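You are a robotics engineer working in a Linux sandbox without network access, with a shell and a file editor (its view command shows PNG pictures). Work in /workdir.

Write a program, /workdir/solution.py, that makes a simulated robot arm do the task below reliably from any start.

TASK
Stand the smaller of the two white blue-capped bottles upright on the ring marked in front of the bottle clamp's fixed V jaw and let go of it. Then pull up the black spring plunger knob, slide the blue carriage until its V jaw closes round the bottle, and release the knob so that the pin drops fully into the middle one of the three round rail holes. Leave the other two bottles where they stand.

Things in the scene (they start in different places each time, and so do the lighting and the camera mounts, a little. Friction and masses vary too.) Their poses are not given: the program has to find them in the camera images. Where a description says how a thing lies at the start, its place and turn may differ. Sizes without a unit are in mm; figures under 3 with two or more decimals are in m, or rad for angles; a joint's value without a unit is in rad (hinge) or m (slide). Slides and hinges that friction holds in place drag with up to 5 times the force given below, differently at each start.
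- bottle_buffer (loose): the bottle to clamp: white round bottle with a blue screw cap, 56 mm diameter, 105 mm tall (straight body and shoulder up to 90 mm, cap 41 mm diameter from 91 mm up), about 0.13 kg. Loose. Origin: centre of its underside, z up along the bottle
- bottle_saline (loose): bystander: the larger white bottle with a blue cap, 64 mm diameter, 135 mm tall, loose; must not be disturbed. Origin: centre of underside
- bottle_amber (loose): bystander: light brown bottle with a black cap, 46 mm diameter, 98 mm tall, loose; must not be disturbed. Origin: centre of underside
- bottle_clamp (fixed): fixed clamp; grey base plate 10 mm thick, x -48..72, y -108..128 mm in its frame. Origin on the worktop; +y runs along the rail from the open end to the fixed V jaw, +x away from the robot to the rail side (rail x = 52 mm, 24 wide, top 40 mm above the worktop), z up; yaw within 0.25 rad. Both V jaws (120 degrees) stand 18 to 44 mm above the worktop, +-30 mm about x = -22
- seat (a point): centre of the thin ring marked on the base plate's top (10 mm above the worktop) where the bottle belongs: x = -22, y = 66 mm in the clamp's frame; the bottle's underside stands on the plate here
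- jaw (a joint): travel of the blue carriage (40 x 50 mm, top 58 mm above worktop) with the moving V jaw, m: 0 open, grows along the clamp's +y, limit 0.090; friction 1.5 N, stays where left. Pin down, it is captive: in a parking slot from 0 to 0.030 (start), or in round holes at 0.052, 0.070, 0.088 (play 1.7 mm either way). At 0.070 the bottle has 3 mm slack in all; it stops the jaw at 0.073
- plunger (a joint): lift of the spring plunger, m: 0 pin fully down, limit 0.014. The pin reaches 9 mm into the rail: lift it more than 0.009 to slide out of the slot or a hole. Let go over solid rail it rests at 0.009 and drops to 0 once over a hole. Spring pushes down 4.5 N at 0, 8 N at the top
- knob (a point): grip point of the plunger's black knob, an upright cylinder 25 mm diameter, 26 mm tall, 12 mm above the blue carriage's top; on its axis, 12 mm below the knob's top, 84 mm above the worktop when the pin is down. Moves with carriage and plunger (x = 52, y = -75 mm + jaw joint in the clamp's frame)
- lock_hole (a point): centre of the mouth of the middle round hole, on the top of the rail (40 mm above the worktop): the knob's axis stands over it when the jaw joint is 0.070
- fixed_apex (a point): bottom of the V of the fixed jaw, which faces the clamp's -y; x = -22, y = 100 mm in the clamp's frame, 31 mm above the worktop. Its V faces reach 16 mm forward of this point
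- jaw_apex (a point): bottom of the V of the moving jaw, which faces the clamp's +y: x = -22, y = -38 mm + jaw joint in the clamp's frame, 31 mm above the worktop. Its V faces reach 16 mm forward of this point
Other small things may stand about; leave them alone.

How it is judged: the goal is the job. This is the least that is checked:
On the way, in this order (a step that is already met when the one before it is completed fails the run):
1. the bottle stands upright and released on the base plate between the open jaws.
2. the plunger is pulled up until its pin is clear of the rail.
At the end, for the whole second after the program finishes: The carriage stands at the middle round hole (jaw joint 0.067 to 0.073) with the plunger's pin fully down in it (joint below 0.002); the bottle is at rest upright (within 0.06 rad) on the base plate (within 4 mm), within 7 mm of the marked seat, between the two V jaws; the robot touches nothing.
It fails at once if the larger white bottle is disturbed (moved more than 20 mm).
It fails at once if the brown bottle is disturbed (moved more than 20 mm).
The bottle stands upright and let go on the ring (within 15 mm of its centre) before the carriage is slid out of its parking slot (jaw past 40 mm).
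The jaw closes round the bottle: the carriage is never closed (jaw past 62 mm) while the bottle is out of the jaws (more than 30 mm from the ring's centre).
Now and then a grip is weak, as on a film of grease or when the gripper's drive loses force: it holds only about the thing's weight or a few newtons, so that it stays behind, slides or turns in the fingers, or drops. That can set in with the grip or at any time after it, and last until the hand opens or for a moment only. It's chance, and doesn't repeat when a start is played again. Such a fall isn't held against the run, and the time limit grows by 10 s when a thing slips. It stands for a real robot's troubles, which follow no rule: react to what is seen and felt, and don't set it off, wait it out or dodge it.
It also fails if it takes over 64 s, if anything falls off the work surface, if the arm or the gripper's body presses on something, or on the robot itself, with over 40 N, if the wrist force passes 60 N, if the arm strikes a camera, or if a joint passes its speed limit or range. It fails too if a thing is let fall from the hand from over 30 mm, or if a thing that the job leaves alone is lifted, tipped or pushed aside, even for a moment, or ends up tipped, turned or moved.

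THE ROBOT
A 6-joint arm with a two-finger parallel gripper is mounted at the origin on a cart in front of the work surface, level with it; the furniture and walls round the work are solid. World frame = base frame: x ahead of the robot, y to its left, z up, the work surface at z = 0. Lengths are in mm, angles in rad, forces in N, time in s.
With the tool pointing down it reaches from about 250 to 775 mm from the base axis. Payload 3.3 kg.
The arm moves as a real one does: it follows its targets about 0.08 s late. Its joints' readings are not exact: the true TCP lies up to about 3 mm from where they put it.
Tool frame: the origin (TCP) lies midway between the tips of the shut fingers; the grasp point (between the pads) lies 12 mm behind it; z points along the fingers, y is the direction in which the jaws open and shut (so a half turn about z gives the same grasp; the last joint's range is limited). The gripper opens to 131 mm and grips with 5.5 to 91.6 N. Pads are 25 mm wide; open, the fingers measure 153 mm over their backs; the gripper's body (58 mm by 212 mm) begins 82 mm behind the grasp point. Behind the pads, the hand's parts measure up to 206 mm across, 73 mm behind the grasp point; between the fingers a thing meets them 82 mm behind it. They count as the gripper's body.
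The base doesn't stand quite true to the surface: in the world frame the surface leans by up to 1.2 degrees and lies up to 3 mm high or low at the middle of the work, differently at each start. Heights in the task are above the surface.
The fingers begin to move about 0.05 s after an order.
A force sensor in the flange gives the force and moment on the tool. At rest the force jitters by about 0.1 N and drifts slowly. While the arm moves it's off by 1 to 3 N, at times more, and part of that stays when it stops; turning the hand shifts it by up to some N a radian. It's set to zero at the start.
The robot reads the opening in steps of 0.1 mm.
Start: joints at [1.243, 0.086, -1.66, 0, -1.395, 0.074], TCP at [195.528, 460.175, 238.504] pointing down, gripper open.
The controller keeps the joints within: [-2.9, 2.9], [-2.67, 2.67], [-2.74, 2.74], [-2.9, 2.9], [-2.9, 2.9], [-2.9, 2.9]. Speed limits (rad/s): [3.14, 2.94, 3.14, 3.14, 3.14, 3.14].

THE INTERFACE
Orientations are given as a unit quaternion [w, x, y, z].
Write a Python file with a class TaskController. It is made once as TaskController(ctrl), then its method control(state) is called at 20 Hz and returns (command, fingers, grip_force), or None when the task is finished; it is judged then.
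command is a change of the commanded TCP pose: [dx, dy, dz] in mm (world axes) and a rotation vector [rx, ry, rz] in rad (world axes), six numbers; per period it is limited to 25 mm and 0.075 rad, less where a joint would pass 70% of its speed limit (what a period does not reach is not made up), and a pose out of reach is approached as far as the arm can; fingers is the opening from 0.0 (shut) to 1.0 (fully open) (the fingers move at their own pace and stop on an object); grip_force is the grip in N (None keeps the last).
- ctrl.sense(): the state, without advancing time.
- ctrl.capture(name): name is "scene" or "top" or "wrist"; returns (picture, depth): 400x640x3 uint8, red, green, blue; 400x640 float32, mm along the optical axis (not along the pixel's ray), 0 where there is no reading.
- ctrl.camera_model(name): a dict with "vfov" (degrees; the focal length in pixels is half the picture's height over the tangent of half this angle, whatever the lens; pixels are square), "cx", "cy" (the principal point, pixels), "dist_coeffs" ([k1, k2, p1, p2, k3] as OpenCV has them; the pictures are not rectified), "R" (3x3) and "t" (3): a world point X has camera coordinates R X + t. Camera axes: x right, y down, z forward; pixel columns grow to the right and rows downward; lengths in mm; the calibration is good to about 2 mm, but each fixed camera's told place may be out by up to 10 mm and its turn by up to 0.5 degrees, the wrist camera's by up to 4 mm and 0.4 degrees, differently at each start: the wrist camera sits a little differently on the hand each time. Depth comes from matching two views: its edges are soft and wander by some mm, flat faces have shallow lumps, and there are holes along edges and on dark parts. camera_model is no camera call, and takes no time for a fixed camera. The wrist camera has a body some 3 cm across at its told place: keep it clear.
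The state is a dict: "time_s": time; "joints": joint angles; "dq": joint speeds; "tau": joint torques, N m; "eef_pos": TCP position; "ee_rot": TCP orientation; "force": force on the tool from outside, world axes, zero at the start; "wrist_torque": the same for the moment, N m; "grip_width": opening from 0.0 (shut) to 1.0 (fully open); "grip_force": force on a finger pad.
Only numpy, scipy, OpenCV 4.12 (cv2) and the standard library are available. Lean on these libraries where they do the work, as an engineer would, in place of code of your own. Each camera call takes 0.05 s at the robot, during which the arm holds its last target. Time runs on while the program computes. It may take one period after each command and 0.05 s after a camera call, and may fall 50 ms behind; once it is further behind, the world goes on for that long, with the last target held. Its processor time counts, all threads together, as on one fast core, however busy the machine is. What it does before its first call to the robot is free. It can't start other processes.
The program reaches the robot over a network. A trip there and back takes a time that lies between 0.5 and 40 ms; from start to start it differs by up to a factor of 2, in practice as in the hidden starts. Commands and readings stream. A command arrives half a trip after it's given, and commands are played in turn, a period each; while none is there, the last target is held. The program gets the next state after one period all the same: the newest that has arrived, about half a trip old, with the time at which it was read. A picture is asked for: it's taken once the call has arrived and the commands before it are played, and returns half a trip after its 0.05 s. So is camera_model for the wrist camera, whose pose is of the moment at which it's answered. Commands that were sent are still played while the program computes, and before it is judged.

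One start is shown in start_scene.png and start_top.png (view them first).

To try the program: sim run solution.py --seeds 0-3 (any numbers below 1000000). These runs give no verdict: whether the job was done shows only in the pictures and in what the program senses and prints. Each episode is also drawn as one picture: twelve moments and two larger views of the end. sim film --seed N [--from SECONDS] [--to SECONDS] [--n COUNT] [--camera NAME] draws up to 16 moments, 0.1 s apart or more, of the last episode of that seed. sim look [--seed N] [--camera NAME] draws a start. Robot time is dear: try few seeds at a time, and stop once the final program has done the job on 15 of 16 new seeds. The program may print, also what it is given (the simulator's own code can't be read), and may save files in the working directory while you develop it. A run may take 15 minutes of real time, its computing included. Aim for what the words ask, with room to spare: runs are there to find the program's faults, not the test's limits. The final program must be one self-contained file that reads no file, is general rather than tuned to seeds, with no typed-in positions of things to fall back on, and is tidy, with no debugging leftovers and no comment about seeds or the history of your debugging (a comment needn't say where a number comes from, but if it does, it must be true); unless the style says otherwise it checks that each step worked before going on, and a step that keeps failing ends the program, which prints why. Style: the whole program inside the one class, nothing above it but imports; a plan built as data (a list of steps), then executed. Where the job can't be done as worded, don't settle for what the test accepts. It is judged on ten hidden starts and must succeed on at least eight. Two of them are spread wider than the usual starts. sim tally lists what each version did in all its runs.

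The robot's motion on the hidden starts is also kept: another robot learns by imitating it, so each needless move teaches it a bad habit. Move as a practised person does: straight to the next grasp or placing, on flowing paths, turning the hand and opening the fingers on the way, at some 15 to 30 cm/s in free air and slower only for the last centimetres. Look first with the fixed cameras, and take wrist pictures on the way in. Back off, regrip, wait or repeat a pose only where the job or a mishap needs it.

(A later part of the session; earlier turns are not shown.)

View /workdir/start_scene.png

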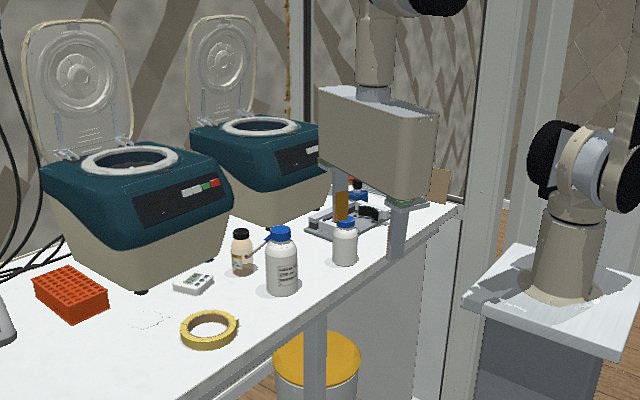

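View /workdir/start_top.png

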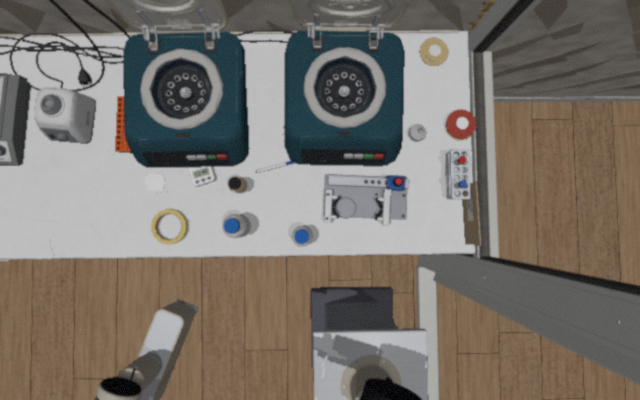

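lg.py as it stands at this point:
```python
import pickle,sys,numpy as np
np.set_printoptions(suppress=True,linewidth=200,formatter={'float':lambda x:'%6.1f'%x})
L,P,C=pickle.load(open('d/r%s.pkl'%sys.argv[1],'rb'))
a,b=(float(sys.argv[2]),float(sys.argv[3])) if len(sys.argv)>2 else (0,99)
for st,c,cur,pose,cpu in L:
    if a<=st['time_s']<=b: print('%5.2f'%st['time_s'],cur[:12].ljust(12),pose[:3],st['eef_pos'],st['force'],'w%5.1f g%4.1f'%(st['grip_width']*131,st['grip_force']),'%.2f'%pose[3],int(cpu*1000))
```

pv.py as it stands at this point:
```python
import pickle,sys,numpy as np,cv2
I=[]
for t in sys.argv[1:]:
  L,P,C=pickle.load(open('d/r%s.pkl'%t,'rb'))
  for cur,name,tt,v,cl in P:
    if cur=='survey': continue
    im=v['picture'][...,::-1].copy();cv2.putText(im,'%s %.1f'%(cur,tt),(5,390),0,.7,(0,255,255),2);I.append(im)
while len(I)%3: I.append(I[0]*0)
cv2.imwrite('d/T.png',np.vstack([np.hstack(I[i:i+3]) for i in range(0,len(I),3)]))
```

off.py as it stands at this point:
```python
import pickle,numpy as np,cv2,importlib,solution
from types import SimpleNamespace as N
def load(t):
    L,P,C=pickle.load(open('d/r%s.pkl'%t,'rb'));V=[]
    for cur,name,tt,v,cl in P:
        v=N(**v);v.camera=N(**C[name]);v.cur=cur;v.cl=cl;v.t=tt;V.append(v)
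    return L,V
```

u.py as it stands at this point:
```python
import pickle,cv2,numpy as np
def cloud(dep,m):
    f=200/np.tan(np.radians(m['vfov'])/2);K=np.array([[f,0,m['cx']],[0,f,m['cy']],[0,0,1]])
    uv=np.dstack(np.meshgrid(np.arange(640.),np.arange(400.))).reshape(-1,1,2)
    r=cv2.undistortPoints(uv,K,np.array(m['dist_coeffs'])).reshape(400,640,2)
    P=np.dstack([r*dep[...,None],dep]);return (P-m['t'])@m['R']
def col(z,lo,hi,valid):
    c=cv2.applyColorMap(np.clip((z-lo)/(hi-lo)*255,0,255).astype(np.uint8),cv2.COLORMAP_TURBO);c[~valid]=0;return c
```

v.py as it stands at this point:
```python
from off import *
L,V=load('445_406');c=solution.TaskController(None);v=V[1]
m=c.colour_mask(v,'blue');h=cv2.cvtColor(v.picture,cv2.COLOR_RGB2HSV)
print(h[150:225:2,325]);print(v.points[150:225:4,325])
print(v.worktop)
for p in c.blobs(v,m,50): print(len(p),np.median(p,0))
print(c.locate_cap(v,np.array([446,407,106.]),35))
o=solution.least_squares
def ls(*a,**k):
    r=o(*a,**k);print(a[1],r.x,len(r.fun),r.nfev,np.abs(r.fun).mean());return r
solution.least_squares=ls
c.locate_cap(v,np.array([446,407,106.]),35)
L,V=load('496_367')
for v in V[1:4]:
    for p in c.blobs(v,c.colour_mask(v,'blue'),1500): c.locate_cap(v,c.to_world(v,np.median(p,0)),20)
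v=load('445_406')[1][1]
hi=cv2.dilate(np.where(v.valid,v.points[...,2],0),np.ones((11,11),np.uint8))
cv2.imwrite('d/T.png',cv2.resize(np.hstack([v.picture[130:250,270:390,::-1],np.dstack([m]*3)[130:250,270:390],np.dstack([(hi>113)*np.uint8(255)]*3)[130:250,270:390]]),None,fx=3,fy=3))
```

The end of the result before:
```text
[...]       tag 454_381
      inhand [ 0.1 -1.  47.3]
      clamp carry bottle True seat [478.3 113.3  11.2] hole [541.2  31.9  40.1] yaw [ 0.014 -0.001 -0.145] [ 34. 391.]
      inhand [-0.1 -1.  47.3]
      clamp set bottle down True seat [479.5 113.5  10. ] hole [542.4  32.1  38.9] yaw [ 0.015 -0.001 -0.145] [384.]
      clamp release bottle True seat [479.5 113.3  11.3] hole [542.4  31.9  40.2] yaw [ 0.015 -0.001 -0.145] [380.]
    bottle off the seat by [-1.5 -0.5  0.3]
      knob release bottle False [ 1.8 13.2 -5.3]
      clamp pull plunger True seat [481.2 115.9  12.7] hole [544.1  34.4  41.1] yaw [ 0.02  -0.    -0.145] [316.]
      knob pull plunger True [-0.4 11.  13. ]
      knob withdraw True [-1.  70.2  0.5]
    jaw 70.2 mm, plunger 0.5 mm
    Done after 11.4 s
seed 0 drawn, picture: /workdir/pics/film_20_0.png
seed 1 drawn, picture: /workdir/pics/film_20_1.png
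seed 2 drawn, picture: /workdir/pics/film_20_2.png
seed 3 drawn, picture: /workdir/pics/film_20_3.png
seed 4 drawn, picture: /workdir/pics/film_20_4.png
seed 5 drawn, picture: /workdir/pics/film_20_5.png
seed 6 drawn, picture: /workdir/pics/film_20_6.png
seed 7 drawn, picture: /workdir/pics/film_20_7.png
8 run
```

```bash
cd /workdir; cat > pk.py <<'E'
import pickle,sys,numpy as np
for t in sys.argv[1:]:
    L,P,C=pickle.load(open('d/r%s.pkl'%t,'rb'));D={}
    for st,c,cur,pose,cpu in L: D[cur]=max(D.get(cur,(0,0)),(int(np.linalg.norm(st['force'])),round(st['time_s'],1)))
    print(t,D)
E
python3 pk.py 521_312 446_405 496_366 464_368 525_282 501_384 498_334 454_381; python3 lg.py 496_366 5.7 7.2;python3 lg.py 496_366 8.3 11.3; python3 lg.py 464_368 6.0 7.2;  python3 pv.py 525_282 454_381
```

View /workdir/d/T.png

```text
521_312 {'survey': (0, 0), 'grasp bottle': (7, 2.4), 'carry bottle': (8, 4.1), 'set bottle down': (7, 5.3), 'release bottle': (33, 5.5), 'grasp knob': (8, 7.6), 'pull plunger': (16, 7.9), 'slide carriage': (26, 8.4), 'seat pin': (19, 9.4), 'withdraw': (7, 10.3)}
446_405 {'survey': (0, 0), 'grasp bottle': (2, 1.9), 'carry bottle': (4, 4.0), 'set bottle down': (3, 5.6), 'release bottle': (30, 5.7), 'grasp knob': (14, 7.9), 'pull plunger': (10, 8.2), 'slide carriage': (21, 9.6), 'seat pin': (22, 9.7), 'withdraw': (4, 10.7)}
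496_366 {'survey': (0, 0), 'grasp bottle': (4, 2.8), 'carry bottle': (4, 4.2), 'set bottle down': (3, 6.1), 'release bottle': (31, 6.6), 'grasp knob': (11, 8.8), 'pull plunger': (10, 9.2), 'slide carriage': (52, 10.3), 'seat pin': (51, 10.6), 'withdraw': (3, 11.5)}
464_368 {'survey': (0, 0), 'grasp bottle': (3, 1.6), 'carry bottle': (4, 3.2), 'set bottle down': (3, 5.5), 'release bottle': (30, 6.2), 'grasp knob': (8, 8.4), 'pull plunger': (12, 8.7), 'slide carriage': (34, 10.3), 'seat pin': (36, 10.4), 'withdraw': (3, 11.3)}
525_282 {'survey': (0, 0), 'grasp bottle': (4, 3.1), 'carry bottle': (8, 5.1), 'set bottle down': (5, 6.2), 'release bottle': (33, 6.4), 'grasp knob': (6, 7.9), 'pull plunger': (11, 9.4), 'slide carriage': (13, 10.2), 'seat pin': (15, 11.1), 'withdraw': (4, 11.8)}
501_384 {'survey': (0, 0), 'grasp bottle': (4, 2.1), 'carry bottle': (4, 5.3), 'set bottle down': (3, 6.5), 'release bottle': (34, 6.7), 'grasp knob': (5, 8.9), 'pull plunger': (13, 9.2), 'slide carriage': (15, 10.8), 'seat pin': (16, 10.9), 'withdraw': (3, 12.2)}
498_334 {'survey': (0, 0), 'grasp bottle': (4, 2.5), 'carry bottle': (6, 3.5), 'set bottle down': (4, 6.4), 'release bottle': (31, 6.5), 'grasp knob': (5, 8.0), 'pull plunger': (11, 9.0), 'slide carriage': (14, 9.6), 'seat pin': (12, 10.4), 'withdraw': (3, 11.4)}
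454_381 {'survey': (0, 0), 'grasp bottle': (4, 1.6), 'carry bottle': (3, 5.2), 'set bottle down': (2, 5.7), 'release bottle': (29, 5.9), 'grasp knob': (15, 8.3), 'pull plunger': (14, 8.7), 'slide carriage': (37, 9.5), 'seat pin': (34, 10.2), 'withdraw': (3, 11.2)}
 5.70 carry bottle [ 478.6  111.3  132.1] [ 480.1  109.2  175.7] [  -0.5   -0.6    0.2] w 54.9 g16.0 -0.20 0
 5.75 carry bottle [ 478.6  111.2  120.1] [ 479.7  109.2  161.5] [  -0.5   -1.2   -0.9] w 54.9 g16.0 -0.20 0
 5.80 carry bottle [ 478.6  111.1  110.1] [ 479.1  109.0  146.8] [  -0.6   -0.8   -1.8] w 54.9 g16.0 -0.20 0
 5.85 carry bottle [ 478.7  111.1  102.2] [ 478.4  108.8  132.8] [  -1.9   -1.7   -1.7] w 54.9 g16.0 -0.20 0
 5.90 carry bottle [ 478.7  111.1   96.2] [ 477.8  108.7  120.2] [  -0.9   -2.1   -2.2] w 54.9 g16.0 -0.20 0
 5.95 set bottle d [ 478.8  111.2   90.4] [ 477.5  108.8  109.8] [  -1.9   -1.0   -3.3] w 54.9 g16.0 -0.20 26
 6.08 set bottle d [ 479.4  111.9   85.6] [ 477.0  109.4   94.9] [  -2.2   -0.8   -2.2] w 54.9 g16.0 -0.20 0
 6.12 set bottle d [ 480.2  113.1   81.2] [ 477.6  109.8   93.4] [  -1.8   -1.1    0.1] w 54.9 g16.0 -0.20 0
 6.17 set bottle d [ 480.4  113.7   76.5] [ 479.4  110.8   90.8] [  -0.9   -0.4    0.4] w 54.9 g16.0 -0.20 0
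 6.22 set bottle d [ 480.5  114.2   71.7] [ 480.5  111.8   86.5] [  -1.1   -0.8   -0.4] w 54.9 g16.0 -0.20 0
 6.28 set bottle d [ 480.6  114.7   66.9] [ 480.6  112.8   81.2] [  -1.0   -2.1   -1.0] w 54.9 g16.0 -0.20 0
 6.33 set bottle d [ 480.7  115.1   62.1] [ 480.2  113.5   75.5] [  -1.1   -0.2   -1.2] w 54.9 g16.0 -0.20 0
 6.38 set bottle d [ 480.7  115.4   58.5] [ 479.5  114.0   69.8] [  -1.5    0.1   -1.5] w 54.9 g16.0 -0.20 0
 6.42 set bottle d [ 480.7  115.5   56.7] [ 478.9  114.5   64.4] [  -1.3   -1.1   -1.7] w 54.9 g16.0 -0.20 0
 6.47 set bottle d [ 480.7  115.6   56.0] [ 478.6  115.0   59.5] [  -1.0   -0.1   -1.3] w 54.9 g16.0 -0.20 0
 6.53 set bottle d [ 480.7  115.6   55.3] [ 478.5  115.3   55.6] [  -0.9   -1.3   -2.5] w 54.9 g16.0 -0.20 0
 6.58 release bott [ 478.8  115.4   54.0] [ 478.8  115.4   54.0] [  -3.8   -2.5   26.3] w 54.9 g16.1 -0.20 0
 6.62 release bott [ 478.8  115.4   54.0] [ 479.0  115.4   53.7] [  -5.6   -4.6   31.1] w 54.9 g16.1 -0.20 0
 6.67 release bott [ 478.8  115.4   54.0] [ 478.9  115.5   53.3] [  -3.6   -1.0   -4.7] w 56.5 g 0.0 -0.20 0
 6.72 release bott [ 478.8  115.4   54.0] [ 478.9  115.6   53.1] [  -1.4   -0.7   -0.6] w 64.3 g 0.0 -0.20 0
 6.78 release bott [ 478.8  115.3   55.3] [ 478.6  115.5   53.0] [  -0.9   -0.5    0.2] w 72.2 g 0.0 -0.20 0
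 6.83 release bott [ 478.8  115.3   57.6] [ 478.6  115.5   52.9] [  -1.1   -0.9    0.3] w 75.2 g 0.0 -0.20 0
 6.88 release bott [ 478.7  115.2   62.0] [ 478.6  115.5   52.9] [  -1.1   -1.0   -0.2] w 76.3 g 0.0 -0.20 0
 6.92 release bott [ 478.7  115.1   68.2] [ 478.8  115.6   53.6] [  -0.1   -0.5   -0.2] w 76.6 g 0.0 -0.20 0
 6.97 release bott [ 478.6  114.9   76.2] [ 477.6  115.3   55.4] [  -1.2   -1.1   -1.4] w 76.8 g 0.0 -0.20 0
 7.03 release bott [ 478.5  114.8   86.0] [ 475.7  114.7   59.3] [  -1.4   -0.1   -2.3] w 76.9 g 0.0 -0.20 0
 7.08 release bott [ 478.4  114.5   97.6] [ 475.1  114.6   66.0] [  -1.5   -0.8   -2.0] w 76.9 g 0.0 -0.20 0
 7.12 release bott [ 478.3  114.3  110.6] [ 475.8  114.9   75.1] [  -0.1   -0.7   -0.8] w 76.9 g 0.0 -0.20 0
 7.17 release bott [ 478.2  114.1  123.6] [ 477.0  115.3   85.7] [  -0.4   -0.5   -1.1] w 76.9 g 0.0 -0.20 0
 8.30 grasp knob   [ 527.3  -22.4   84.3] [ 527.5  -23.8  102.3] [  -1.6   -0.2    0.0] w 47.1 g 0.0 -0.20 0
 8.35 grasp knob   [ 527.3  -22.3   79.3] [ 526.9  -23.8   94.6] [  -1.5   -0.2   -0.2] w 47.1 g 0.0 -0.20 0
 8.40 grasp knob   [ 527.4  -22.2   74.6] [ 526.5  -23.8   87.9] [  -0.8   -0.6   -0.5] w 47.1 g 0.0 -0.20 0
 8.45 grasp knob   [ 527.4  -22.1   71.8] [ 526.4  -23.8   82.0] [  -0.5   -2.0   -0.5] w 47.1 g 0.0 -0.20 0
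 8.50 grasp knob   [ 527.4  -22.1   70.6] [ 526.6  -23.6   76.7] [  -1.0   -1.8   -0.4] w 47.1 g 0.0 -0.20 0
 8.55 grasp knob   [ 527.4  -22.1   70.6] [ 526.7  -23.0   71.9] [  -0.6   -0.5   -1.0] w 47.1 g 0.0 -0.20 0
 8.60 grasp knob   [ 527.4  -22.1   70.6] [ 526.4  -22.5   68.3] [  -0.7   -0.9   -1.4] w 47.1 g 0.0 -0.20 0
 8.65 grasp knob   [ 527.4  -22.1   70.6] [ 526.1  -22.0   66.4] [  -1.1   -1.0   -0.7] w 45.3 g 0.0 -0.20 0
 8.70 grasp knob   [ 527.4  -22.1   70.6] [ 526.1  -21.6   66.0] [  -1.3   -0.9   -0.1] w 37.5 g 0.0 -0.20 0
 8.75 grasp knob   [ 527.4  -22.1   70.6] [ 526.4  -21.2   66.0] [   0.5   11.3   -0.1] w 27.3 g 4.2 -0.20 0
 8.80 grasp knob   [ 527.4  -22.1   70.6] [ 526.4  -21.1   66.0] [  -3.7   -2.4    0.4] w 24.4 g25.0 -0.20 0
 8.85 pull plunger [ 527.4  -22.1   71.6] [ 526.4  -21.2   66.0] [  -3.6   -1.4   -0.1] w 24.4 g25.0 -0.20 1
 8.90 pull plunger [ 527.4  -22.2   73.8] [ 526.4  -21.1   66.0] [  -2.9   -1.8    1.2] w 24.4 g25.0 -0.20 0
 8.95 pull plunger [ 527.4  -22.2   76.6] [ 526.4  -21.1   66.0] [  -2.8   -2.0    1.2] w 24.4 g25.0 -0.20 0
 9.00 pull plunger [ 527.3  -22.3   79.3] [ 526.3  -21.1   66.4] [   0.6   -2.1   -6.5] w 24.4 g25.0 -0.20 0
 9.05 pull plunger [ 527.3  -22.3   81.5] [ 526.0  -21.2   68.0] [   7.5   -2.5   -7.1] w 24.4 g25.0 -0.20 0
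 9.10 pull plunger [ 527.3  -22.3   82.6] [ 526.0  -21.2   71.2] [   7.2   -2.8   -7.5] w 24.4 g25.0 -0.20 0
 9.15 pull plunger [ 527.3  -22.3   82.6] [ 526.1  -21.2   74.9] [   6.2   -3.4   -8.1] w 24.4 g25.0 -0.20 0
 9.20 pull plunger [ 527.3  -22.3   82.6] [ 526.1  -21.2   77.7] [   4.9   -2.7   -8.9] w 24.4 g25.0 -0.20 0
 9.25 slide carria [ 527.6  -21.1   82.6] [ 526.1  -21.2   79.0] [   4.8   -2.9   -8.8] w 24.4 g25.0 -0.20 22
 9.38 slide carria [ 528.0  -18.9   82.6] [ 526.1  -21.3   79.6] [   6.2   -3.1   -9.5] w 24.4 g25.0 -0.20 0
 9.43 slide carria [ 528.6  -16.3   82.7] [ 526.1  -21.2   79.7] [   5.8   -6.0   -9.3] w 24.4 g25.0 -0.20 0
 9.47 slide carria [ 529.2  -13.7   82.7] [ 526.1  -20.9   79.9] [   5.4   -9.5   -9.7] w 24.4 g25.0 -0.20 0
 9.53 slide carria [ 529.8  -11.0   82.8] [ 526.4  -19.5   80.2] [   6.3  -10.9  -18.4] w 24.4 g25.0 -0.20 0
 9.57 slide carria [ 530.3   -8.4   82.8] [ 526.8  -17.1   80.3] [  11.9  -11.2  -28.4] w 24.4 g25.0 -0.20 0
 9.62 slide carria [ 530.9   -5.7   82.8] [ 527.2  -14.4   80.5] [  16.1  -11.6  -40.3] w 24.4 g25.0 -0.20 0
 9.68 slide carria [ 531.5   -3.1   82.9] [ 527.7  -11.6   80.6] [  19.8  -11.5  -44.7] w 24.4 g25.0 -0.20 0
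 9.72 slide carria [ 532.0   -0.5   82.9] [ 528.3   -8.9   80.7] [  19.5  -12.3  -46.5] w 24.4 g25.0 -0.20 0
 9.78 slide carria [ 532.6    2.2   83.0] [ 528.8   -6.2   80.7] [  18.0  -11.9  -44.9] w 24.4 g25.0 -0.20 0
 9.82 slide carria [ 533.2    4.8   83.0] [ 529.3   -3.6   81.0] [  18.1  -11.9  -45.6] w 24.4 g25.0 -0.20 0
 9.88 slide carria [ 533.8    7.5   83.1] [ 529.7   -0.9   81.4] [  17.2  -11.1  -45.9] w 24.4 g25.0 -0.20 0
 9.93 slide carria [ 534.3   10.1   83.1] [ 530.0    1.8   81.7] [  16.7  -11.9  -46.3] w 24.4 g25.0 -0.20 0
 9.97 slide carria [ 534.9   12.7   83.1] [ 530.5    4.4   81.9] [  17.4  -12.0  -45.6] w 24.4 g25.0 -0.20 0
10.03 slide carria [ 535.5   15.4   83.2] [ 530.9    7.0   82.1] [  16.1  -10.2  -44.6] w 24.4 g25.0 -0.20 0
10.07 slide carria [ 536.0   18.0   83.2] [ 531.4    9.7   82.3] [  16.5  -11.6  -45.4] w 24.4 g25.0 -0.20 0
10.12 slide carria [ 536.6   20.7   83.3] [ 531.9   12.3   82.4] [  17.1  -11.7  -47.4] w 24.4 g25.0 -0.20 0
10.18 slide carria [ 537.2   23.3   83.3] [ 532.4   15.0   82.5] [  16.5  -11.0  -45.6] w 24.4 g25.0 -0.20 0
10.22 slide carria [ 537.8   25.9   83.3] [ 532.9   17.6   82.7] [  16.2  -11.7  -46.1] w 24.4 g25.0 -0.20 0
10.28 slide carria [ 538.3   28.6   83.4] [ 533.5   20.2   82.7] [  17.1  -11.4  -48.1] w 24.4 g25.0 -0.20 0
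10.32 slide carria [ 538.8   30.7   83.4] [ 534.0   22.9   82.8] [  17.7  -11.8  -48.5] w 24.4 g25.0 -0.20 0
10.38 slide carria [ 539.1   32.0   83.4] [ 534.6   25.5   82.9] [  15.6  -11.4  -45.4] w 24.4 g25.0 -0.20 0
10.43 slide carria [ 539.1   32.0   83.4] [ 535.0   28.1   83.0] [  15.3  -10.8  -45.3] w 24.4 g25.0 -0.20 0
10.47 slide carria [ 539.1   32.0   83.4] [ 535.5   30.2   83.1] [  16.0  -10.5  -48.1] w 24.4 g25.0 -0.20 0
10.53 seat pin     [ 539.1   32.0   82.7] [ 535.7   31.6   83.1] [  16.2   -9.9  -46.9] w 24.4 g25.0 -0.20 0
10.57 seat pin     [ 539.1   32.0   81.8] [ 535.8   32.0   83.1] [  16.6  -10.6  -47.4] w 24.4 g25.0 -0.20 0
10.62 seat pin     [ 539.1   32.0   80.3] [ 535.8   32.0   83.1] [  16.3  -10.5  -44.9] w 24.4 g25.0 -0.20 0
10.68 seat pin     [ 539.1   32.1   78.9] [ 535.9   32.0   83.0] [  15.9   -9.9  -37.3] w 24.4 g25.0 -0.20 0
10.72 seat pin     [ 539.1   32.1   77.5] [ 535.9   32.0   82.9] [  13.0   -9.5  -28.5] w 24.4 g25.0 -0.20 0
10.78 seat pin     [ 539.1   32.1   76.1] [ 536.0   32.0   82.8] [   9.0   -9.6  -16.2] w 24.4 g25.0 -0.20 0
10.82 seat pin     [ 539.2   32.1   74.6] [ 536.1   32.0   82.6] [   5.3   -9.6   -8.2] w 24.4 g25.0 -0.20 0
10.88 seat pin     [ 539.2   32.2   73.7] [ 536.3   32.3   81.9] [   0.9   -8.5   -8.0] w 24.4 g25.0 -0.20 0
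10.93 seat pin     [ 539.2   32.2   72.9] [ 536.5   32.5   80.8] [  -2.1   -8.1   -7.5] w 24.4 g25.0 -0.20 0
10.97 seat pin     [ 539.2   32.2   72.9] [ 536.6   32.8   79.4] [  -4.4   -6.8   -7.0] w 24.4 g25.0 -0.20 0
11.03 seat pin     [ 539.2   32.2   72.9] [ 536.7   33.0   77.7] [  -5.0   -7.0   -6.8] w 24.4 g25.0 -0.20 0
11.07 seat pin     [ 539.2   32.2   72.9] [ 536.9   33.2   76.3] [  -1.8   -0.6   -0.5] w 26.2 g 0.0 -0.20 0
11.12 seat pin     [ 539.2   32.2   72.9] [ 538.3   33.6   75.9] [  -1.1   -0.4    0.8] w 33.8 g 0.0 -0.20 0
11.18 withdraw     [ 539.2   32.2   74.2] [ 539.0   33.9   75.7] [  -1.3   -0.6    0.3] w 42.2 g 0.0 -0.20 0
11.22 withdraw     [ 539.1   32.1   76.4] [ 539.2   34.1   75.4] [  -1.2   -1.1    0.4] w 45.3 g 0.0 -0.20 0
11.28 withdraw     [ 539.1   32.0   80.6] [ 539.3   34.3   75.1] [  -1.7   -0.4    0.5] w 46.4 g 0.0 -0.20 0
 6.00 set bottle d [ 466.3  128.5   58.4] [ 464.3  127.2   65.4] [  -1.0   -0.9   -2.5] w 55.1 g16.0 0.23 0
 6.05 set bottle d [ 466.3  128.5   57.6] [ 464.2  127.9   60.8] [  -0.2   -1.2   -1.7] w 55.1 g16.0 0.23 0
 6.10 set bottle d [ 466.3  128.6   57.0] [ 464.2  128.3   57.3] [   0.4   -1.2   -2.7] w 55.1 g16.0 0.23 0
 6.15 release bott [ 464.6  128.4   55.8] [ 464.6  128.4   55.8] [  -0.5   -4.2   30.2] w 55.1 g16.0 0.23 0
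 6.20 release bott [ 464.6  128.4   55.8] [ 464.8  128.3   55.6] [  -5.5   -2.4   29.6] w 55.1 g16.0 0.23 0
 6.25 release bott [ 464.6  128.4   55.8] [ 464.9  128.4   55.4] [  -0.4   -1.2   -0.0] w 57.8 g 0.0 0.23 0
 6.30 release bott [ 464.6  128.4   55.8] [ 464.8  128.5   55.2] [   0.7   -1.0    1.3] w 66.2 g 0.0 0.23 0
 6.35 release bott [ 464.6  128.4   57.1] [ 464.6  128.5   55.0] [   0.4   -0.4    0.1] w 73.2 g 0.0 0.23 0
 6.40 release bott [ 464.5  128.4   59.4] [ 464.5  128.5   55.0] [   0.3   -0.8   -0.1] w 75.7 g 0.0 0.23 0
 6.45 release bott [ 464.4  128.4   63.7] [ 464.5  128.5   55.0] [  -0.0   -1.1   -0.4] w 76.6 g 0.0 0.23 0
 6.50 release bott [ 464.3  128.3   69.8] [ 464.7  128.5   55.8] [   1.0   -0.4   -0.8] w 77.0 g 0.0 0.23 0
 6.55 release bott [ 464.0  128.3   77.7] [ 463.4  128.0   57.7] [   0.3   -0.5   -1.9] w 77.0 g 0.0 0.23 0
 6.60 release bott [ 463.8  128.3   87.3] [ 461.5  127.3   61.8] [  -0.0   -1.1   -0.9] w 77.1 g 0.0 0.23 0
 6.65 release bott [ 463.5  128.3   98.7] [ 460.8  127.0   68.7] [  -0.1   -0.0   -2.5] w 77.1 g 0.0 0.23 0
 6.70 release bott [ 463.1  128.3  111.6] [ 461.6  127.3   77.8] [  -0.1    0.0   -1.9] w 77.1 g 0.0 0.23 0
 6.75 release bott [ 462.8  128.3  124.5] [ 462.6  127.7   88.5] [   1.6    0.2   -0.8] w 77.1 g 0.0 0.23 0
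 6.80 release bott [ 462.4  128.3  135.9] [ 463.3  128.1  100.5] [   0.9   -1.0   -2.0] w 77.1 g 0.0 0.23 0
 6.85 grasp knob   [ 462.8  127.4  141.6] [ 463.6  128.4  113.5] [   0.1   -0.8   -1.5] w 77.1 g 0.0 0.23 29
 6.97 grasp knob   [ 464.5  124.3  145.8] [ 466.3  129.6  138.6] [   1.2   -0.0    2.2] w 77.1 g 0.0 0.22 0
 7.03 grasp knob   [ 467.8  118.7  148.4] [ 466.1  129.5  141.0] [   1.2   -1.5   -0.8] w 74.5 g 0.0 0.21 0
 7.08 grasp knob   [ 472.3  111.1  149.3] [ 464.7  128.3  143.0] [  -0.9    0.1   -0.7] w 66.1 g 0.0 0.20 0
 7.12 grasp knob   [ 477.9  101.7  148.7] [ 465.8  125.3  145.7] [  -0.4    1.0   -1.8] w 55.6 g 0.0 0.19 0
 7.17 grasp knob   [ 484.4   90.8  147.4] [ 469.6  119.7  148.2] [  -0.6    0.6   -0.1] w 50.1 g 0.0 0.17 0
```

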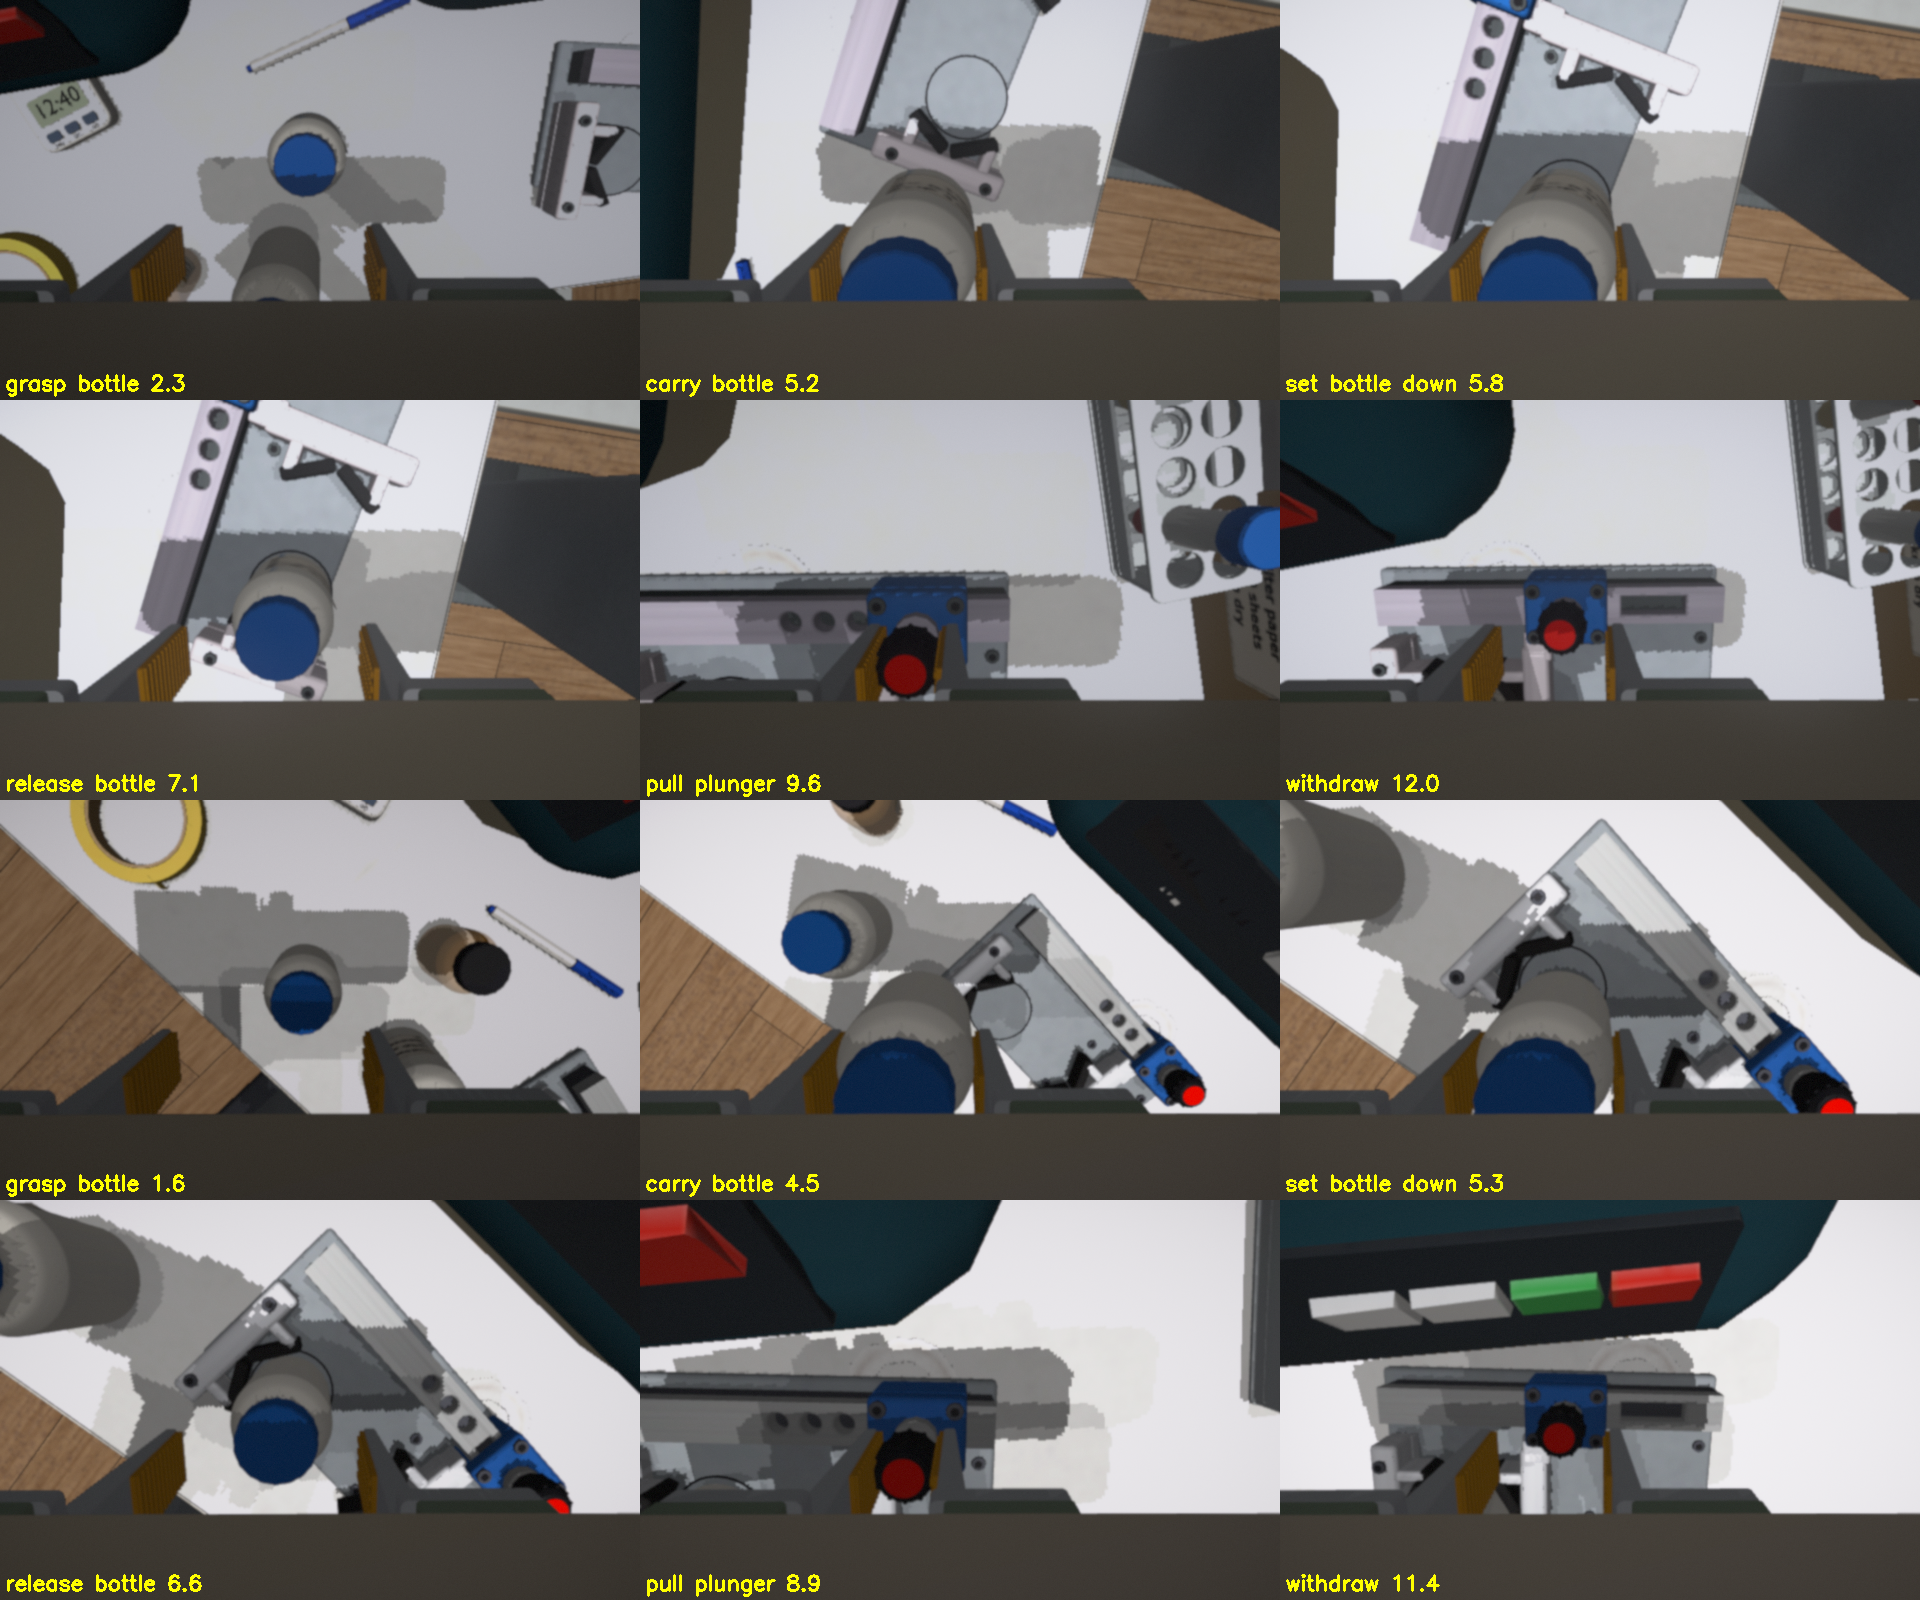

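```bash
cd /workdir; cat > v.py <<'E'
from off import *
from scipy.optimize import least_squares
from u import col
np.set_printoptions(suppress=True,precision=1,linewidth=200)
c=solution.TaskController(None)
L,V=load('496_366');v=V[4];c.clamp=N(**v.cl)
P=v.points[v.valid];P=c.in_clamp(c.to_world(v,P))
for nm,(x0,x1,y0,y1) in dict(bar=(-40,0,112,120),mbar=(-40,0,-42,-34),rail=(45,60,30,100)).items():
    print(nm,np.percentile(P[(P[:,0]>x0)&(P[:,0]<x1)&(P[:,1]>y0)&(P[:,1]<y1),2],[50,95]))
Q=P[(P[:,2]>40)&(P[:,1]>106)&(P[:,1]<135)&(P[:,0]<32)];print(np.percentile(Q,[1,99],axis=0))
J=[];T=[]
for t in ('496_366','525_282','464_368'):
    for st,*_ in load(t)[0]: J.append(st['joints']);T.append(np.r_[st['eef_pos'],c.measured_pose(st)[1].apply([0,0,1])])
J=np.array(J);T=np.array(T)
def f(p):
    W=T[:,:3]-p[3]*T[:,3:];a=J[:,1];b=J[:,1]-J[:,2]
    return np.r_[np.hypot(W[:,0],W[:,1])-p[1]*np.sin(a)-p[2]*np.sin(b),W[:,2]-p[0]-p[1]*np.cos(a)-p[2]*np.cos(b)]
r=least_squares(f,[200,400,400,300]);print(r.x,np.abs(r.fun).max())
E
python3 v.py
```

```text
bar [177.5 214.7]
mbar [44.3 45.5]
rail [40.4 41.5]
[[-61.6 106.1  41.2]
 [ 24.1 124.6 227.5]]
[283.7 392.1 473.5 352.7] 1.1214379428991066
```

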